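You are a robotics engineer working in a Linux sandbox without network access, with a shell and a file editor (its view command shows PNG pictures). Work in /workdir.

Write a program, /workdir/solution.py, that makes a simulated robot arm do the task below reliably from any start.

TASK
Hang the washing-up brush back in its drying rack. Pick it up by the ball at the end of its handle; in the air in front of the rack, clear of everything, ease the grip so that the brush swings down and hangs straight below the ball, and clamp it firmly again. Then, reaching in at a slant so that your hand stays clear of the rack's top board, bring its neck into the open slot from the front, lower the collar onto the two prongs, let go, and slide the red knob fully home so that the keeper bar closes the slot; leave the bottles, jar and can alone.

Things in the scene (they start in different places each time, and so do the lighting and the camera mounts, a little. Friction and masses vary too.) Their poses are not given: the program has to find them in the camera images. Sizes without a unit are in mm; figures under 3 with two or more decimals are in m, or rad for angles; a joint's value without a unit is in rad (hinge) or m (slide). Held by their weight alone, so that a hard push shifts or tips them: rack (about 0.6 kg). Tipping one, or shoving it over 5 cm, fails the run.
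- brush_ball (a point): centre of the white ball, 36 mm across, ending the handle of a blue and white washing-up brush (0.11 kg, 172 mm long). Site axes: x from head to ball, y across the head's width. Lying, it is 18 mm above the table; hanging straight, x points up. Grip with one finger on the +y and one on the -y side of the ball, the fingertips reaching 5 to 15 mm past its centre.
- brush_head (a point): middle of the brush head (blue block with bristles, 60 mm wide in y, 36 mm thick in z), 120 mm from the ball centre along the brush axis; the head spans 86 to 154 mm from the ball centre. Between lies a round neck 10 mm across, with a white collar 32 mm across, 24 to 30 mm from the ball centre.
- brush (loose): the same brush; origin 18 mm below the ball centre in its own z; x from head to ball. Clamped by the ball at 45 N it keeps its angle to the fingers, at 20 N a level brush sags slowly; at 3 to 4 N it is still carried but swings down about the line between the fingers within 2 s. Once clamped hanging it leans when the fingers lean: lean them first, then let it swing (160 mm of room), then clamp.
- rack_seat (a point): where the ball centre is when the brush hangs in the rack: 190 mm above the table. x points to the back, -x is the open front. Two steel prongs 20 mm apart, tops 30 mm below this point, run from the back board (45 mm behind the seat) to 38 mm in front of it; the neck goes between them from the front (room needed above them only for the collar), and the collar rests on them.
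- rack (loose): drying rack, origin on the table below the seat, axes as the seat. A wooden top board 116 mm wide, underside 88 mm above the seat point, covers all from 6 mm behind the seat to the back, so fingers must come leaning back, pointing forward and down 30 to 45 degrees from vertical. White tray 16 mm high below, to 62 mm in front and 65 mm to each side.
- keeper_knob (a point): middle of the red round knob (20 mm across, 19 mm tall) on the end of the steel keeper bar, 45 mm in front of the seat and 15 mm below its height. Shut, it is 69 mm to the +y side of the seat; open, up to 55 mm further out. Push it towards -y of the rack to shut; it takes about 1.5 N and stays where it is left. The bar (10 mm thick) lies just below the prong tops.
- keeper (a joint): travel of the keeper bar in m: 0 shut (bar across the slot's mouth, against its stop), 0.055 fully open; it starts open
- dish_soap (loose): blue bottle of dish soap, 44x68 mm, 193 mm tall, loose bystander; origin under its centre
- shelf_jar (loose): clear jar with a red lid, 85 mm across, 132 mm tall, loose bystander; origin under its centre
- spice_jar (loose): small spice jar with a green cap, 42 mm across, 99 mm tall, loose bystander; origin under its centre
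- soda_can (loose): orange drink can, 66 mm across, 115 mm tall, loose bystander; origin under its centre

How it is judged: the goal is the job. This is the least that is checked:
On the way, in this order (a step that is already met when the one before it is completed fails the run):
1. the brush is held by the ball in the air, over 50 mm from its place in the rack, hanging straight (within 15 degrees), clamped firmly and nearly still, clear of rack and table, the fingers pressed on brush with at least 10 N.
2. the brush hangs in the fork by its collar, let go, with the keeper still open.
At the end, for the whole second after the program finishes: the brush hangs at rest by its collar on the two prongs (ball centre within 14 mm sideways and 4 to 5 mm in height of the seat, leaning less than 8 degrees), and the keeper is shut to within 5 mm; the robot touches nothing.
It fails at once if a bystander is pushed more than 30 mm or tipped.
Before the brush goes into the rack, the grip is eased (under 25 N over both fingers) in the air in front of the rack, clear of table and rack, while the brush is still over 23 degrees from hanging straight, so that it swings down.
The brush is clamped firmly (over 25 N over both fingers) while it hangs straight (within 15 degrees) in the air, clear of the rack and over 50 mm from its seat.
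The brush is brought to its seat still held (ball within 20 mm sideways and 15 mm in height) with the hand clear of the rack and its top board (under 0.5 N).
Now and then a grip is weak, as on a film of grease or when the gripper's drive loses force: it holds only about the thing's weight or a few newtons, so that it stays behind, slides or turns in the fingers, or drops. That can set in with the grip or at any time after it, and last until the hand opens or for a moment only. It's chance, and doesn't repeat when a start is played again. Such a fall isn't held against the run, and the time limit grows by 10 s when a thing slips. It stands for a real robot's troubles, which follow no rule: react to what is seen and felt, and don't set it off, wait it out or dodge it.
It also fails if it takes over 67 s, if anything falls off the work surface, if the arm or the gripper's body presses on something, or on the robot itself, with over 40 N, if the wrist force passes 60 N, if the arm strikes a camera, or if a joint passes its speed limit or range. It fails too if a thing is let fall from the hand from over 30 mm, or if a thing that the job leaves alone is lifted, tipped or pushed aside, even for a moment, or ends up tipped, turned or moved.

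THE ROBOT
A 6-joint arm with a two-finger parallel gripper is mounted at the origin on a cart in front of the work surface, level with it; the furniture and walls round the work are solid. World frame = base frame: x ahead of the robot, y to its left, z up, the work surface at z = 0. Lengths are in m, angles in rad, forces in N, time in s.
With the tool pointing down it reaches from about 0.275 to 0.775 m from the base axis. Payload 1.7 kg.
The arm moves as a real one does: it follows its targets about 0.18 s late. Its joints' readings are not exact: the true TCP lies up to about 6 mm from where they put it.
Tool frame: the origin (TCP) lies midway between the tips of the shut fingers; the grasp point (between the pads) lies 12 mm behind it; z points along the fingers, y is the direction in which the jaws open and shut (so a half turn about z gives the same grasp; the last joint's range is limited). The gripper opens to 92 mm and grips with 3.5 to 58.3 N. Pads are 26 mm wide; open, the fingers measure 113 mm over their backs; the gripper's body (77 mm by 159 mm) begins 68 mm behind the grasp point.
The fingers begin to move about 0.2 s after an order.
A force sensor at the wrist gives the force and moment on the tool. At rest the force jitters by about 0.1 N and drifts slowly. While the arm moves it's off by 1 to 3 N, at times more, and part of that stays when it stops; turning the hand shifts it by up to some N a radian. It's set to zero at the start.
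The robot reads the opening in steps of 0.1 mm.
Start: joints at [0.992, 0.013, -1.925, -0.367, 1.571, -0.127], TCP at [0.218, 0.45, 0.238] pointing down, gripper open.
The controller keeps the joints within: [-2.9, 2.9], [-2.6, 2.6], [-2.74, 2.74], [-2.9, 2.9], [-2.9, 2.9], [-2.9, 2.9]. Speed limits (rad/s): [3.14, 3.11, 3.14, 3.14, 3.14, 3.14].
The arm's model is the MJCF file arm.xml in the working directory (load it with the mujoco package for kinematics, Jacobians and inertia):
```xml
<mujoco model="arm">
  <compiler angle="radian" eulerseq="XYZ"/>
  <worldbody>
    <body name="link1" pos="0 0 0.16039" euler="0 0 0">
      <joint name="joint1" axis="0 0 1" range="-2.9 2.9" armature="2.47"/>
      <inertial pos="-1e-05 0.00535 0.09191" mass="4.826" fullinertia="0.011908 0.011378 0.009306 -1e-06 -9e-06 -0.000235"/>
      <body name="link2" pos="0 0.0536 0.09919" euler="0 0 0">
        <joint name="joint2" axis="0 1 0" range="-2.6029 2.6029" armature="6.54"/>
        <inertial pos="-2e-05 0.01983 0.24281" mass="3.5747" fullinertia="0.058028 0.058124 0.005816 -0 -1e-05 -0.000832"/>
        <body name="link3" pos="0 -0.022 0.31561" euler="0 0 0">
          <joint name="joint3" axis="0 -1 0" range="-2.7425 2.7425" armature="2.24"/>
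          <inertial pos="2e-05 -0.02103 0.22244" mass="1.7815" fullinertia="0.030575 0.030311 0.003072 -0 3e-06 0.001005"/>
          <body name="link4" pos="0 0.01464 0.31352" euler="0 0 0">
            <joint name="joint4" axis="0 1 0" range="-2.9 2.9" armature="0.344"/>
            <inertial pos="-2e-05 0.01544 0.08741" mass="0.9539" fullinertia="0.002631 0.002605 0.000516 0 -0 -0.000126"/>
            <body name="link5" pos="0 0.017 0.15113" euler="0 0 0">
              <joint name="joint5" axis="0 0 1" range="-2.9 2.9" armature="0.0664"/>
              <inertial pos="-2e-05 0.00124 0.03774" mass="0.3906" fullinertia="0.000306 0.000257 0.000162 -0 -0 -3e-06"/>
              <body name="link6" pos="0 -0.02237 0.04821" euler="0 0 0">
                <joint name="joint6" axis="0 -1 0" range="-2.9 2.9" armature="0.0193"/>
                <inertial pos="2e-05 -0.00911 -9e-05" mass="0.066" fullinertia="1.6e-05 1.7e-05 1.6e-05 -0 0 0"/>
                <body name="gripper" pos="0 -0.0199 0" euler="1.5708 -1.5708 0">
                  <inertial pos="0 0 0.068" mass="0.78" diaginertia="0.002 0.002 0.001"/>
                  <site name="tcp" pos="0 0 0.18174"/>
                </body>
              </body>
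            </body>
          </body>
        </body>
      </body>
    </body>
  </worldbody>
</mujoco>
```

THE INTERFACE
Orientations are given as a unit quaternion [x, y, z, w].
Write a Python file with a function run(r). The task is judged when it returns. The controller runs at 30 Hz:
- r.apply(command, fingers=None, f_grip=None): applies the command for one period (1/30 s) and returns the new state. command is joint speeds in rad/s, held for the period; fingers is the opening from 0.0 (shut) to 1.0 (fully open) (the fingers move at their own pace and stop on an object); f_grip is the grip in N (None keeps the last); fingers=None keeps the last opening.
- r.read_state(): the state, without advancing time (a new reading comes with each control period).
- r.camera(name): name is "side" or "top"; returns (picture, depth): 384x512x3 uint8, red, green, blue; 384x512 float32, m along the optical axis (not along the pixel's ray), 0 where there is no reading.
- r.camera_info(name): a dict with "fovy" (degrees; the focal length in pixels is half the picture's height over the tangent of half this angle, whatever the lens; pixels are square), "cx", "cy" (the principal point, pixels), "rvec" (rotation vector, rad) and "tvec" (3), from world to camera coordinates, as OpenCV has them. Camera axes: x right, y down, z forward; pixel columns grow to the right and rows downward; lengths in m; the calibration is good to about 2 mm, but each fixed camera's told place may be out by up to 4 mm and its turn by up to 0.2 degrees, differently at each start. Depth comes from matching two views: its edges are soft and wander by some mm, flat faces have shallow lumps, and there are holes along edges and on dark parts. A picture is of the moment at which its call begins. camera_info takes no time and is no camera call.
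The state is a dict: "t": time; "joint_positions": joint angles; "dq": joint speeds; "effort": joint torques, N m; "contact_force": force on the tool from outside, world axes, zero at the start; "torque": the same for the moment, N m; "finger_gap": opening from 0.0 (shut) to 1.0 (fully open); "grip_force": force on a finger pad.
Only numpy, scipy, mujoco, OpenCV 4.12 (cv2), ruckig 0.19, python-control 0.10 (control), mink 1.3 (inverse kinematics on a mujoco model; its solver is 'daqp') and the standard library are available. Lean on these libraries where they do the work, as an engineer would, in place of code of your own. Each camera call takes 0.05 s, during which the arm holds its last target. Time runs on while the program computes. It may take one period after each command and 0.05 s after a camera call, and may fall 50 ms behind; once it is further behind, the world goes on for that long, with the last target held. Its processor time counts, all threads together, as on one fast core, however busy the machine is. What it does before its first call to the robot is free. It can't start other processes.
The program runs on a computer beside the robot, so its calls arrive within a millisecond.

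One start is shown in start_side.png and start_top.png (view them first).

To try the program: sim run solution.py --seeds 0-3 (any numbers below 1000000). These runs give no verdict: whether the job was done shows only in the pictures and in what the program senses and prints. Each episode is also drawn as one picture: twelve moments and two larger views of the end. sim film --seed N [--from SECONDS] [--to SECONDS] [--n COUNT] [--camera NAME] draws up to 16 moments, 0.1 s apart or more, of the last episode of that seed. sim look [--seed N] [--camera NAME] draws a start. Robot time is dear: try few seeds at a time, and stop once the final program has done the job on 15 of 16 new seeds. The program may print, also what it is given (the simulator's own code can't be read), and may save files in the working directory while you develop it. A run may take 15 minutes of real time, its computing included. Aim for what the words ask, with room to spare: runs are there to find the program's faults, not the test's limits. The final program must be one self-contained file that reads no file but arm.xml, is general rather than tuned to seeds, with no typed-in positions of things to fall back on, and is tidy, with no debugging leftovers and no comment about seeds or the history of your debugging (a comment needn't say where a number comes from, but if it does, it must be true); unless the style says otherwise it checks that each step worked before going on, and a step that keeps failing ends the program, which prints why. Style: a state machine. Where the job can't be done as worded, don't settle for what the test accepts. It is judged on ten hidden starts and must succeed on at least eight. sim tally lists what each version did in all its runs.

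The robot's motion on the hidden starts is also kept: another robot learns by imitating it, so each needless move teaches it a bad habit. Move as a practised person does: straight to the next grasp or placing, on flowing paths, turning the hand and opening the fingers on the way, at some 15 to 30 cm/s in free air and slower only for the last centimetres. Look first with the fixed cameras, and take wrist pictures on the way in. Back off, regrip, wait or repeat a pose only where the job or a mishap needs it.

```bash
cd /workdir; ls -la; cat arm.xml | head -5; sim --help; nproc
```

View /workdir/start_side.png

View /workdir/start_top.png

```text
total 516
drwxr-xr-x  3 agent agent   4096 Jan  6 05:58 .
drwxr-xr-x 23 root  root    4096 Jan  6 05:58 ..
-rw-r--r--  1 agent agent   2080 Jan  1  1970 arm.xml
drwxr-xr-x  2 agent agent   4096 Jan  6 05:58 pics
-rw-r--r--  1 agent agent 293090 Jan  1  1970 start_side.png
-rw-r--r--  1 agent agent 216285 Jan  1  1970 start_top.png
<mujoco model="arm">
  <compiler angle="radian" eulerseq="XYZ"/>
  <worldbody>
    <body name="link1" pos="0 0 0.16039" euler="0 0 0">
      <joint name="joint1" axis="0 0 1" range="-2.9 2.9" armature="2.47"/>
usage: sim [-h] {run,look,film,tally} ...

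positional arguments:
  {run,look,film,tally}

options:
  -h, --help            show this help message and exit
4
```

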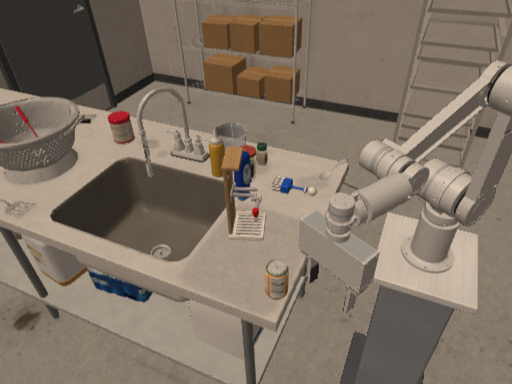

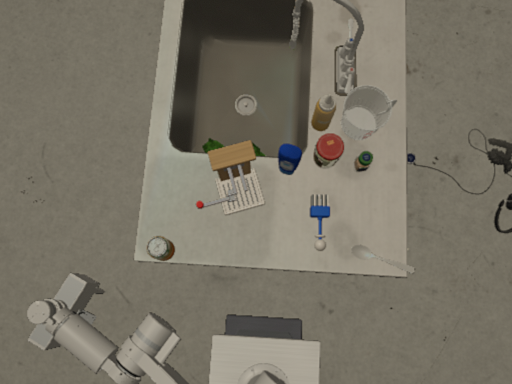

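```bash
cd /workdir; for c in run look film tally; do sim $c --help; done; ls pics; python -c "import mujoco,sys;print(mujoco.__version__,sys.version)"; python -c "import matplotlib; print(matplotlib.__version__)"
```

```text
usage: sim run [-h] [--seeds SEEDS] [--film] program

positional arguments:
  program

options:
  -h, --help     show this help message and exit
  --seeds SEEDS
  --film
usage: sim look [-h] [--seed SEED] [--camera CAMERA]

options:
  -h, --help       show this help message and exit
  --seed SEED
  --camera CAMERA
usage: sim film [-h] [--seed SEED] [--from START] [--to STOP] [--n N]
                [--camera CAMERA]

options:
  -h, --help       show this help message and exit
  --seed SEED
  --from START
  --to STOP
  --n N
  --camera CAMERA
usage: sim tally [-h] [program]

positional arguments:
  program

options:
  -h, --help  show this help message and exit
3.10.0 3.13.15 (main, Aug  5 2026, 12:25:43) [GCC 15.3.0]
3.11.2
```

```bash
cd /workdir; mkdir -p data; cat > cap.py <<'E'
import numpy as np, pickle, os, time
def run(r):
    d={}
    s=r.read_state(); d['state']=s
    for c in ('side','top'):
        d[c]=[r.camera(c) for _ in range(4)]
        d[c+'_info']=r.camera_info(c)
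    print(s, d['side_info'], d['top_info'])
    pickle.dump(d,open('data/cap_%d.pkl'%time.time_ns(),'wb'))
E
time sim run cap.py --seeds 0-7; ls -la data pics
```

```text
seed 0: ran (1.7 s)
  peaks (forces smoothed over 0.04 s; joint_speed as a share of its limit): {'wrist_N': 0.02, 'joint_speed': 0.0}
  printed:
    {'t': 0.0, 'joint_positions': array([ 0.99219622,  0.01329238, -1.9260077 , -0.36720038,  1.5707999 ,
           -0.12681044]), 'dq': array([ 1.09773603e-03, -6.12453982e-04, -1.62807270e-03, -9.64239760e-04,
           -1.42095628e-03, -1.89774711e-05]), 'effort': array([ 4.27321079e-02, -1.71525487e+01,  1.30833936e+01, -3.22140130e+00,
           -1.08236746e-02,  2.19239333e-02]), 'contact_force': array([0., 0., 0.]), 'torque': array([-4.07764706e-05, -5.73737968e-04,  3.47060064e-04]), 'grip_force': 0.0, 'finger_gap': 0.9995866869697629} {'fovy': 52.923700818489905, 'cx': 260.44830931024677, 'cy': 189.03308315223663, 'rvec': array([ 0.51022153, -2.59712391,  1.31002584]), 'tvec': array([0.50352533, 0.21636441, 1.24923984])} {'fovy': 45.24567733950667, 'cx': 260.8416192717931, 'cy': 192.7844663358399, 'rvec': array([ 2.12566784, -2.1166607 ,  0.20735137]), 'tvec': array([0.0404236 , 0.5717113 , 1.33657003])}
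seed 1: ran (1.7 s)
  peaks (forces smoothed over 0.04 s; joint_speed as a share of its limit): {'wrist_N': 0.02, 'joint_speed': 0.0}
  printed:
    {'t': 0.0, 'joint_positions': array([ 0.99220108,  0.01329683, -1.92601448, -0.36720522,  1.57080128,
           -0.12679759]), 'dq': array([-0.00017742,  0.00028644, -0.0013561 , -0.00027354,  0.0021274 ,
            0.00158997]), 'effort': array([  0.05457819, -17.22418187,  13.11043045,  -3.21328875,
             0.04954133,   0.0509436 ]), 'contact_force': array([0., 0., 0.]), 'torque': array([0.00664995, 0.00443304, 0.00250577]), 'grip_force': 0.0, 'finger_gap': 0.9995866869697629} {'fovy': 52.923700818489905, 'cx': 260.44830931024677, 'cy': 189.03308315223663, 'rvec': array([ 0.49616329, -2.62510741,  1.29580085]), 'tvec': array([0.50109103, 0.20961987, 1.27418232])} {'fovy': 45.24567733950667, 'cx': 260.8416192717931, 'cy': 192.7844663358399, 'rvec': array([ 2.11647565, -2.15647627,  0.1868876 ]), 'tvec': array([0.0328547 , 0.53957269, 1.34719644])}
seed 2: ran (1.7 s)
  peaks (forces smoothed over 0.04 s; joint_speed as a share of its limit): {'wrist_N': 0.02, 'joint_speed': 0.0}
  printed:
    {'t': 0.0, 'joint_positions': array([ 0.99220763,  0.013297  , -1.92601136, -0.36720083,  1.57079599,
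           -0.12679369]), 'dq': array([-0.00040737, -0.00086485,  0.00139115,  0.00046852,  0.00123391,
           -0.00137486]), 'effort': array([ 4.29283506e-02, -1.72723345e+01,  1.30812588e+01, -3.22249030e+00,
           -5.86689827e-03, -3.92766895e-02]), 'contact_force': array([0., 0., 0.]), 'torque': array([-0.00010208,  0.00096609,  0.00072852]), 'grip_force': 0.0, 'finger_gap': 0.9995866869697629} {'fovy': 52.923700818489905, 'cx': 260.44830931024677, 'cy': 189.03308315223663, 'rvec': array([ 0.51297645, -2.60348858,  1.28303431]), 'tvec': array([0.53481455, 0.21291971, 1.25137524])} {'fovy': 45.24567733950667, 'cx': 260.8416192717931, 'cy': 192.7844663358399, 'rvec': array([ 2.08976142, -2.15209897,  0.19341163]), 'tvec': array([0.0467791 , 0.5539982 , 1.36551938])}
seed 3: ran (1.7 s)
  peaks (forces smoothed over 0.04 s; joint_speed as a share of its limit): {'wrist_N': 0.02, 'joint_speed': 0.0}
  printed:
    {'t': 0.0, 'joint_positions': array([ 0.99220291,  0.01329612, -1.92601621, -0.36720138,  1.57080782,
           -0.12680015]), 'dq': array([-0.00071104,  0.00088271,  0.00042033,  0.00083558, -0.00024769,
           -0.00094183]), 'effort': array([-2.79270781e-03, -1.73532357e+01,  1.30689520e+01, -3.16120408e+00,
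            1.99110413e-02, -7.76078124e-03]), 'contact_force': array([0., 0., 0.]), 'torque': array([-0.00523514,  0.00081997,  0.00399088]), 'grip_force': 0.0, 'finger_gap': 0.9995866869697629} {'fovy': 52.923700818489905, 'cx': 260.44830931024677, 'cy': 189.03308315223663, 'rvec': array([ 0.60074407, -2.60405992,  1.29053234]), 'tvec': array([0.50938443, 0.23193695, 1.25092268])} {'fovy': 45.24567733950667, 'cx': 260.8416192717931, 'cy': 192.7844663358399, 'rvec': array([ 2.11375506, -2.14126983,  0.18148593]), 'tvec': array([0.03928981, 0.55304661, 1.36460087])}
seed 4: ran (1.75 s, 0.05 s of it while the program computed)
  peaks (forces smoothed over 0.04 s; joint_speed as a share of its limit): {'wrist_N': 0.02, 'joint_speed': 0.0}
  printed:
    {'t': 0.0, 'joint_positions': array([ 0.99220223,  0.01329704, -1.92601273, -0.36719749,  1.57080229,
           -0.12680048]), 'dq': array([-2.58932956e-05,  3.98036276e-04, -3.05960836e-04, -1.01988583e-03,
           -7.34502084e-04,  4.19653893e-04]), 'effort': array([  0.03340158, -17.31471923,  13.06870733,  -3.20082727,
            -0.05472059,  -0.02982012]), 'contact_force': array([0., 0., 0.]), 'torque': array([ 0.00092867, -0.00173693,  0.00812796]), 'grip_force': 0.0, 'finger_gap': 0.9995866869697629} {'fovy': 52.923700818489905, 'cx': 260.44830931024677, 'cy': 189.03308315223663, 'rvec': array([ 0.57637449, -2.59622533,  1.32066039]), 'tvec': array([0.50880101, 0.25678237, 1.263791  ])} {'fovy': 45.24567733950667, 'cx': 260.8416192717931, 'cy': 192.7844663358399, 'rvec': array([ 2.08835054, -2.15287002,  0.21370882]), 'tvec': array([0.03969804, 0.57705494, 1.32894502])}
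seed 5: ran (1.7 s)
  peaks (forces smoothed over 0.04 s; joint_speed as a share of its limit): {'wrist_N': 0.02, 'joint_speed': 0.0}
  printed:
    {'t': 0.0, 'joint_positions': array([ 0.99220328,  0.01329188, -1.92601399, -0.3672088 ,  1.57080321,
           -0.12680659]), 'dq': array([ 6.76702781e-04,  1.90747505e-03, -6.80455230e-04, -1.84260590e-03,
            6.84898488e-04, -4.79702452e-05]), 'effort': array([  0.03880499, -17.41483928,  13.01399206,  -3.17564918,
            -0.06938222,   0.02550537]), 'contact_force': array([0., 0., 0.]), 'torque': array([-0.00782228, -0.00275118, -0.00066735]), 'grip_force': 0.0, 'finger_gap': 0.9995866869697629} {'fovy': 52.923700818489905, 'cx': 260.44830931024677, 'cy': 189.03308315223663, 'rvec': array([ 0.49200368, -2.62514773,  1.27818926]), 'tvec': array([0.52071542, 0.19006409, 1.25150015])} {'fovy': 45.24567733950667, 'cx': 260.8416192717931, 'cy': 192.7844663358399, 'rvec': array([ 2.07571216, -2.15512677,  0.2137987 ]), 'tvec': array([0.04858276, 0.56315177, 1.36135057])}
seed 6: ran (1.7 s)
  peaks (forces smoothed over 0.04 s; joint_speed as a share of its limit): {'wrist_N': 0.02, 'joint_speed': 0.0}
  printed:
    {'t': 0.0, 'joint_positions': array([ 0.99219578,  0.01329108, -1.92601417, -0.36720347,  1.57079437,
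           -0.12679452]), 'dq': array([-0.00082121,  0.00155121,  0.00035438, -0.00116548, -0.00047416,
            0.00055722]), 'effort': array([ 1.64149342e-02, -1.73204849e+01,  1.30776444e+01, -3.14963481e+00,
            4.64132445e-02,  2.45001096e-02]), 'contact_force': array([0., 0., 0.]), 'torque': array([ 0.00096751, -0.00523479,  0.00360958]), 'grip_force': 0.0, 'finger_gap': 0.9995866869697629} {'fovy': 52.923700818489905, 'cx': 260.44830931024677, 'cy': 189.03308315223663, 'rvec': array([ 0.55368103, -2.61506032,  1.27066089]), 'tvec': array([0.51255576, 0.21196779, 1.25825474])} {'fovy': 45.24567733950667, 'cx': 260.8416192717931, 'cy': 192.7844663358399, 'rvec': array([ 2.14855685, -2.0984862 ,  0.1912164 ]), 'tvec': array([0.01020781, 0.54857208, 1.36517032])}
seed 7: ran (1.7 s)
  peaks (forces smoothed over 0.04 s; joint_speed as a share of its limit): {'wrist_N': 0.02, 'joint_speed': 0.0}
  printed:
    {'t': 0.0, 'joint_positions': array([ 0.99219757,  0.0132972 , -1.9260152 , -0.36721066,  1.57080233,
           -0.12680501]), 'dq': array([-5.59674060e-04,  3.10395770e-05,  3.15963283e-04, -3.07281721e-05,
            1.64559171e-03, -1.08486709e-03]), 'effort': array([  0.03198313, -17.25889508,  13.03336745,  -3.09753828,
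            -0.04772435,  -0.07589622]), 'contact_force': array([0., 0., 0.]), 'torque': array([ 0.00616881, -0.00215019, -0.00569569]), 'grip_force': 0.0, 'finger_gap': 0.9995866869697629} {'fovy': 52.923700818489905, 'cx': 260.44830931024677, 'cy': 189.03308315223663, 'rvec': array([ 0.57679619, -2.59576124,  1.3122465 ]), 'tvec': array([0.49897246, 0.23852886, 1.22518621])} {'fovy': 45.24567733950667, 'cx': 260.8416192717931, 'cy': 192.7844663358399, 'rvec': array([ 2.1297943 , -2.15747892,  0.2156583 ]), 'tvec': array([0.0120696 , 0.54649715, 1.34017359])}
8 run
data:
total 86056
drwxr-xr-x 2 agent agent     4096 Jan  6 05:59 .
drwxr-xr-x 5 agent agent     4096 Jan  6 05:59 ..
-rw-r--r-- 1 agent agent 11011839 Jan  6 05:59 cap_1799215177580598869.pkl
-rw-r--r-- 1 agent agent 11011839 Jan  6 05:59 cap_1799215178394378300.pkl
-rw-r--r-- 1 agent agent 11011839 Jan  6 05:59 cap_1799215179042940458.pkl
-rw-r--r-- 1 agent agent 11011839 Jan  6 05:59 cap_1799215179155949061.pkl
-rw-r--r-- 1 agent agent 11011839 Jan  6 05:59 cap_1799215189743867407.pkl
-rw-r--r-- 1 agent agent 11011839 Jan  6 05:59 cap_1799215192990805056.pkl
-rw-r--r-- 1 agent agent 11011839 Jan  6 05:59 cap_1799215195766049144.pkl
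-rw-r--r-- 1 agent agent 11011839 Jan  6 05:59 cap_1799215196133650276.pkl

pics:
total 8
drwxr-xr-x 2 agent agent 4096 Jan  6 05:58 .
drwxr-xr-x 5 agent agent 4096 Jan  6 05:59 ..

real	0m55.261s
user	0m0.042s
sys	0m0.012s
```

```bash
cd /workdir; cat > view.py <<'E'
import numpy as np, pickle, glob, cv2
fs=sorted(glob.glob('data/cap_*.pkl'))
D=[pickle.load(open(f,'rb')) for f in fs]
for c,box in (('top',(120,90,420,290)),('side',(140,110,380,320))):
    ims=[cv2.resize(d[c][0][0][box[1]:box[3],box[0]:box[2],::-1],None,fx=2.2,fy=2.2,interpolation=cv2.INTER_CUBIC) for d in D]
    ims+= [ims[0]*0]*(9-len(ims))
    cv2.imwrite(f'pics/all_{c}.png',np.vstack([np.hstack(ims[i*3:i*3+3]) for i in range(3)]))
for d in D:
    print(d['top_info']['tvec'])
    for c in ('top','side'):
        R=cv2.Rodrigues(d[c+'_info']['rvec'])[0]; print(c,-R.T@d[c+'_info']['tvec'])
E
python view.py
```

View /workdir/pics/all_top.png

View /workdir/pics/all_side.png

```text
[0.0328547  0.53957269 1.34719644]
top [0.3071882  0.03383231 1.41832548]
side [0.13404102 1.00514065 0.94355634]
[0.0467791  0.5539982  1.36551938]
top [0.29170684 0.0272642  1.44495995]
side [0.13856679 0.9988559  0.93828968]
[0.03928981 0.55304661 1.36460087]
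top [0.30718987 0.02671357 1.44029877]
side [0.11617316 0.99550613 0.9346369 ]
[0.0404236  0.5717113  1.33657003]
top [0.30493842 0.04527787 1.42122124]
side [0.11651452 0.99994115 0.92059413]
[0.03969804 0.57705494 1.32894502]
top [0.3086624  0.03332057 1.41572612]
side [0.12409874 1.00711063 0.94462216]
[0.04858276 0.56315177 1.36135057]
top [0.28142228 0.03324858 1.4465378 ]
side [0.14710206 0.99597029 0.92732178]
[0.0120696  0.54649715 1.34017359]
top [0.30841376 0.04511736 1.41340562]
side [0.11839068 0.97954211 0.9129248 ]
[0.01020781 0.54857208 1.36517032]
top [0.29019595 0.01482123 1.4423218 ]
side [0.11996999 0.99223623 0.94441686]
```

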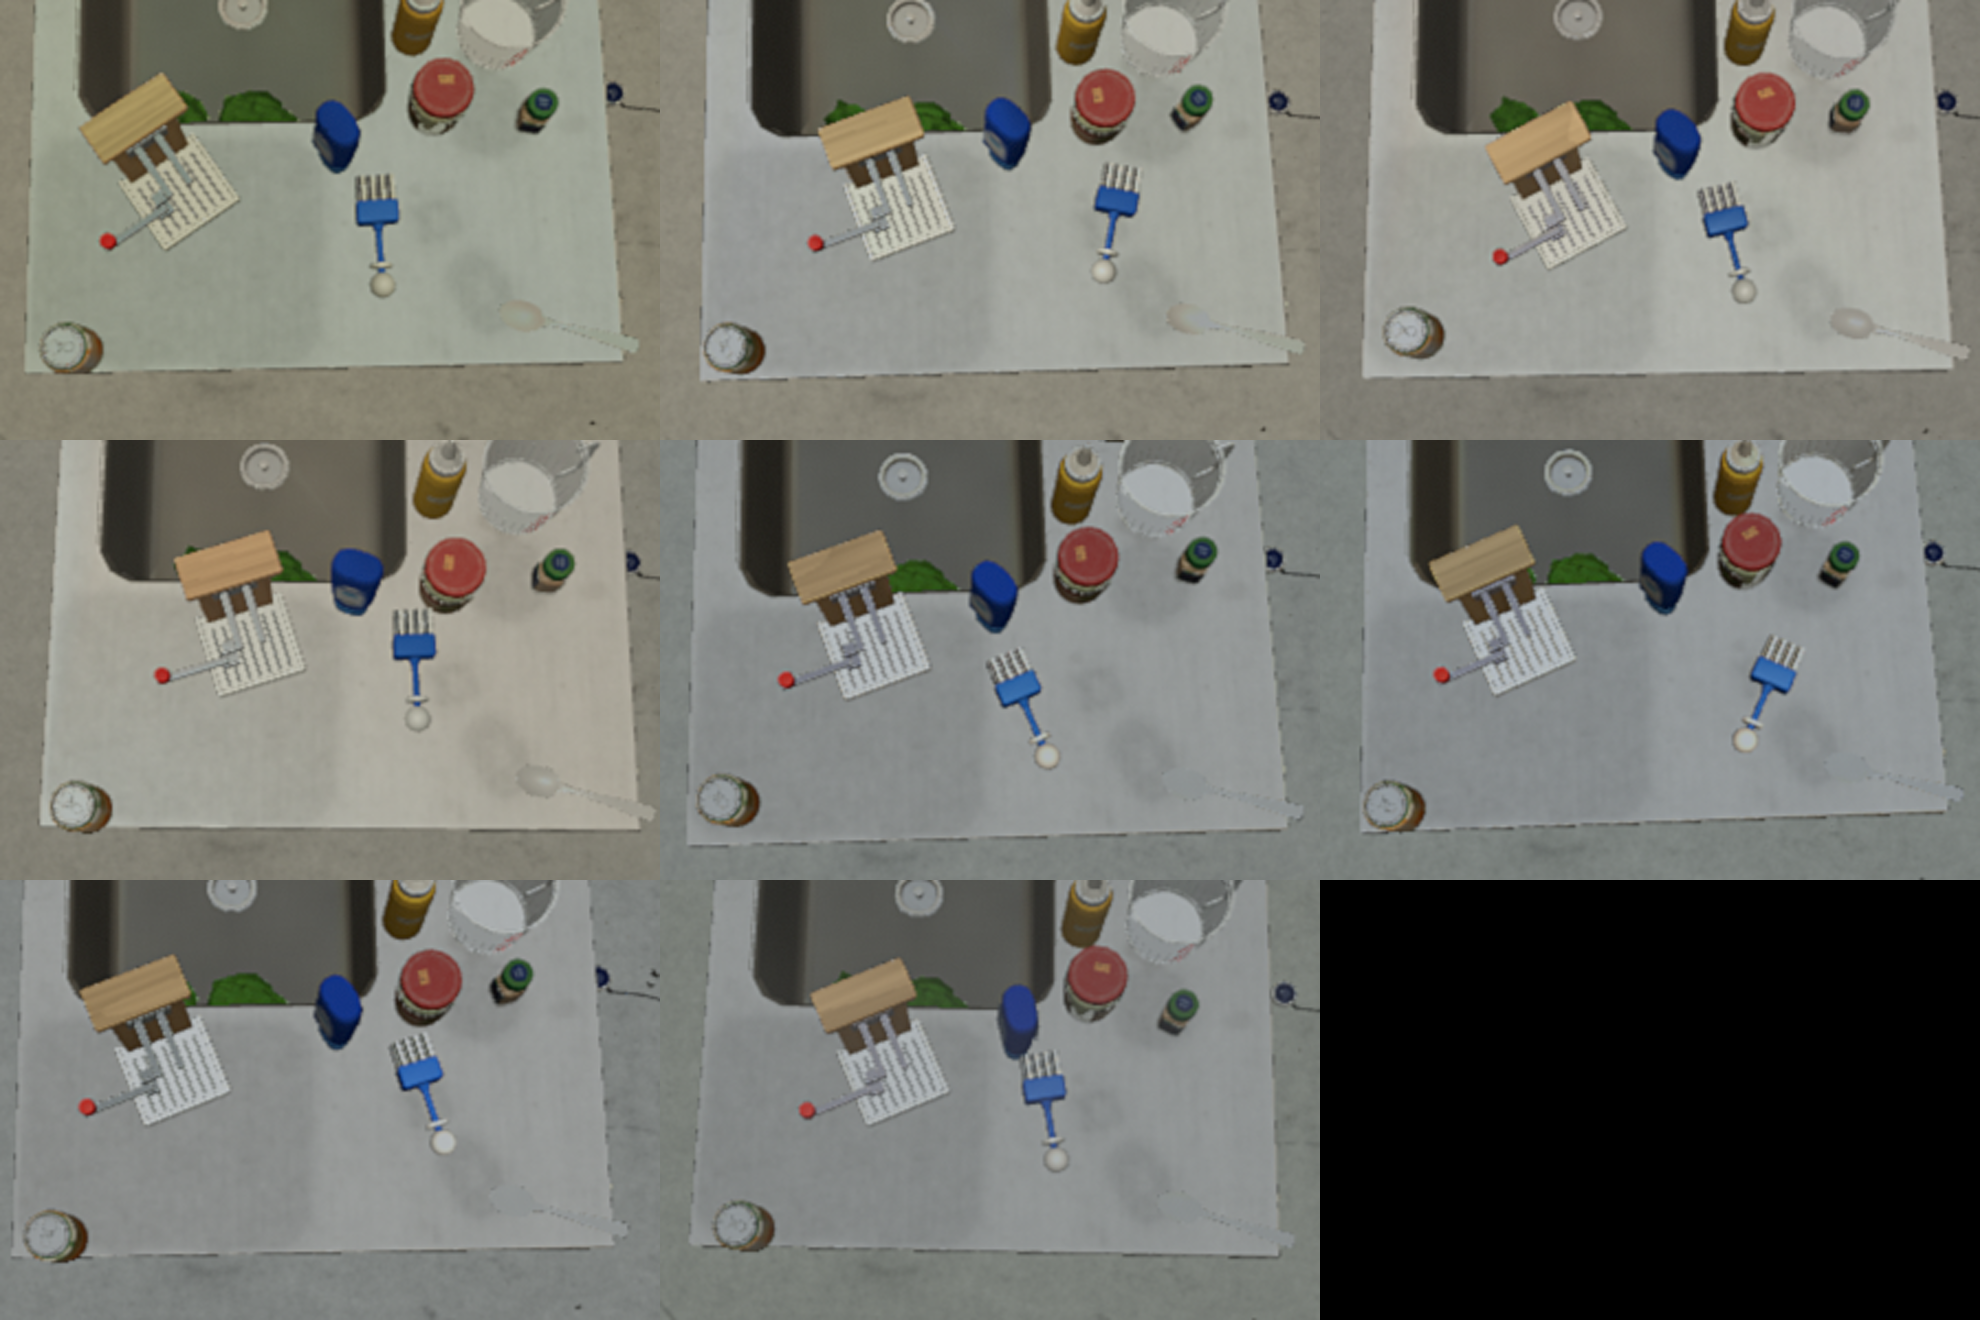

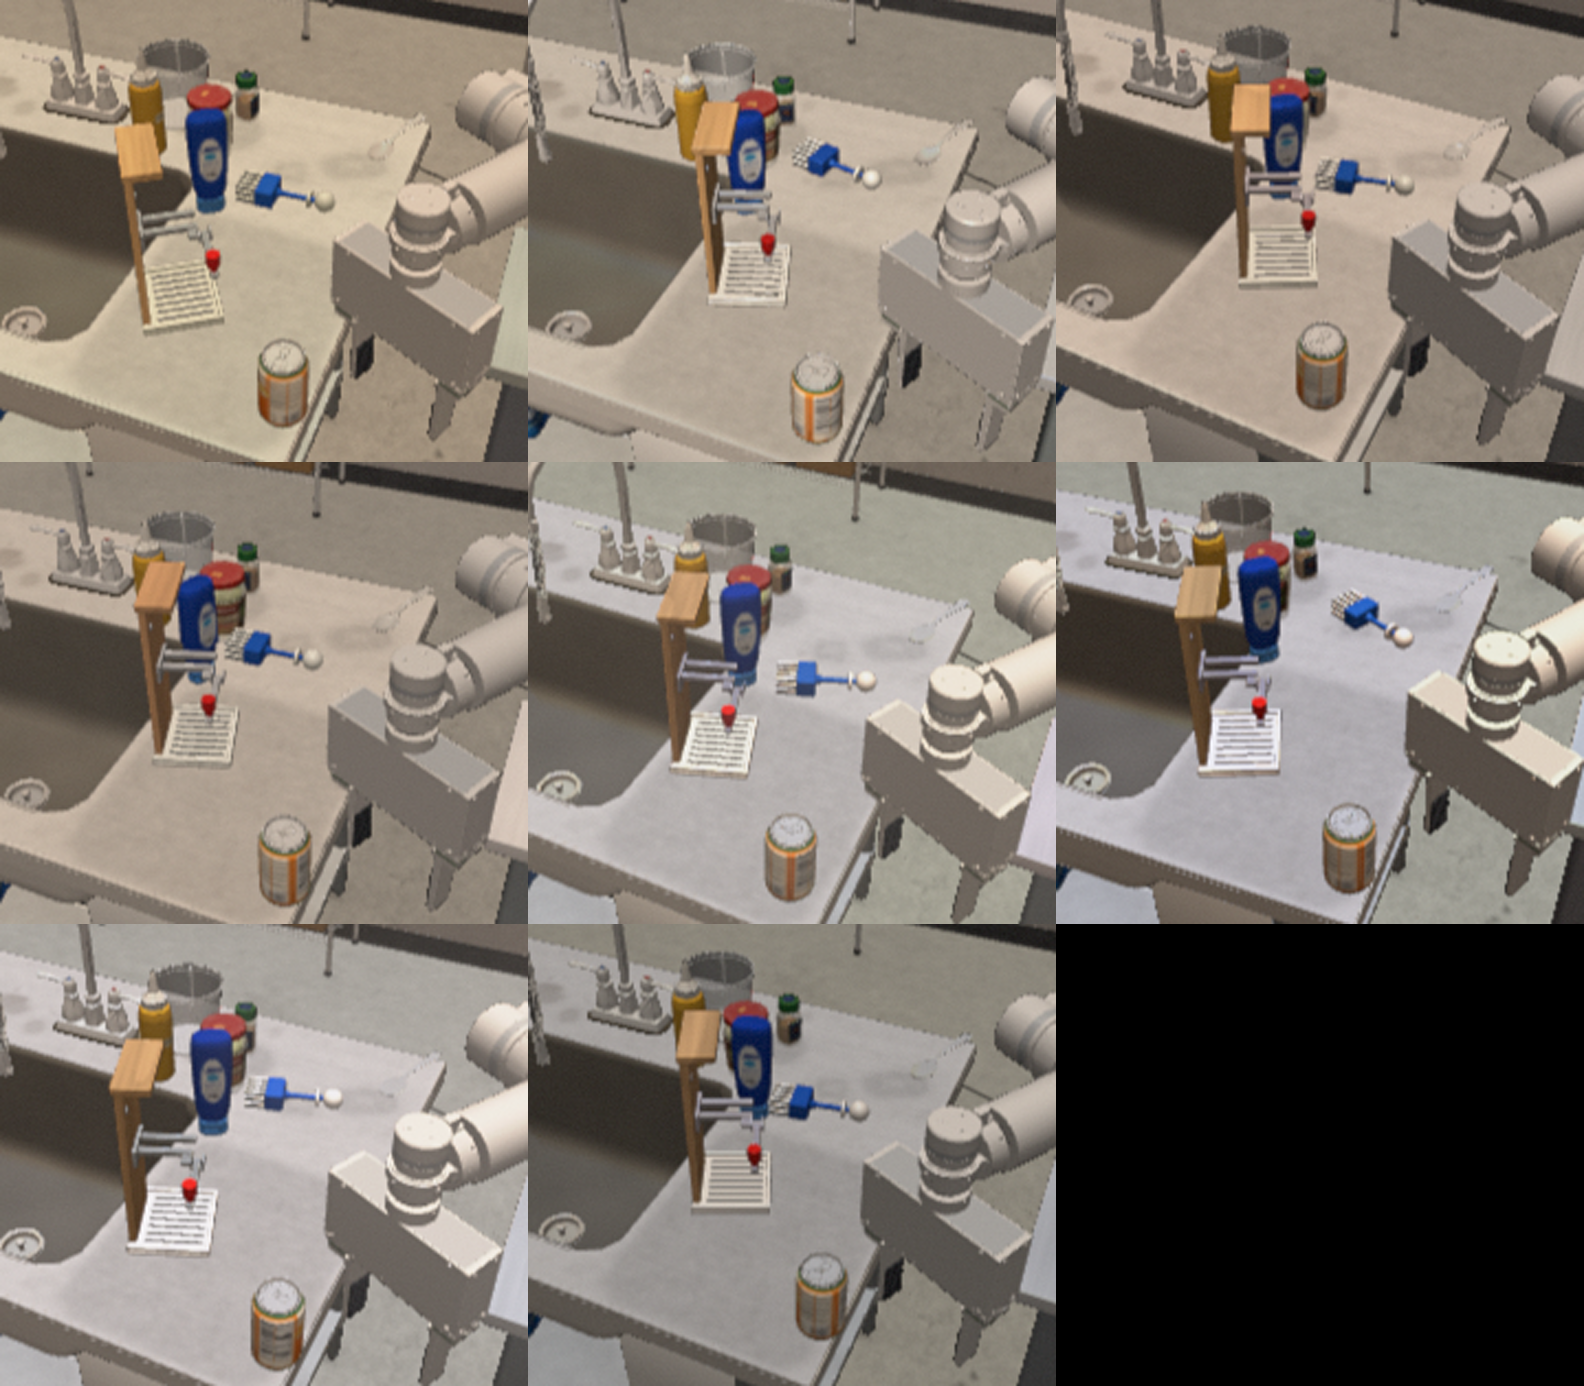

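```bash
cd /workdir; cat > common.py <<'E'
import numpy as np, pickle, glob, cv2
fs=sorted(glob.glob('data/cap_*.pkl'))
D=[pickle.load(open(f,'rb')) for f in fs]
def cloud(dep,info):
    f=192/np.tan(np.radians(info['fovy'])/2)
    v,u=np.mgrid[:384,:512]
    P=np.stack([(u-info['cx'])/f*dep,(v-info['cy'])/f*dep,dep],-1)
    R=cv2.Rodrigues(info['rvec'])[0]
    return (P-info['tvec'])@R
E
cat > v2.py <<'E'
from common import *
import matplotlib; matplotlib.use('Agg'); import matplotlib.pyplot as plt
d=D[3]
fig,ax=plt.subplots(2,3,figsize=(21,13))
for i,(c,b) in enumerate((('top',(185,125,345,260)),('side',(200,135,330,250)))):
    im=np.mean([x[0] for x in d[c]],0).astype(np.uint8)
    ax[i,0].imshow(im); 
    P=cloud(d[c][0][1],d[c+'_info']); z=np.where(d[c][0][1]>0,P[...,2],np.nan)
    ax[i,1].imshow(z,vmin=-.01,vmax=.3,cmap='turbo'); m=ax[i,2].imshow(z,vmin=-.01,vmax=.04,cmap='turbo')
    for a in ax[i]: a.set_xlim(b[0],b[2]); a.set_ylim(b[3],b[1])
    print(np.std([x[0].astype(float) for x in d[c]],0).mean(), np.median(np.std([x[1] for x in d[c]],0)))
plt.tight_layout();plt.savefig('pics/z.png',dpi=90)
E
python v2.py
```

View /workdir/pics/z.png

```text
0.3331868523539204 0.0052788313
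0.9973313142368723 0.0046849074
```

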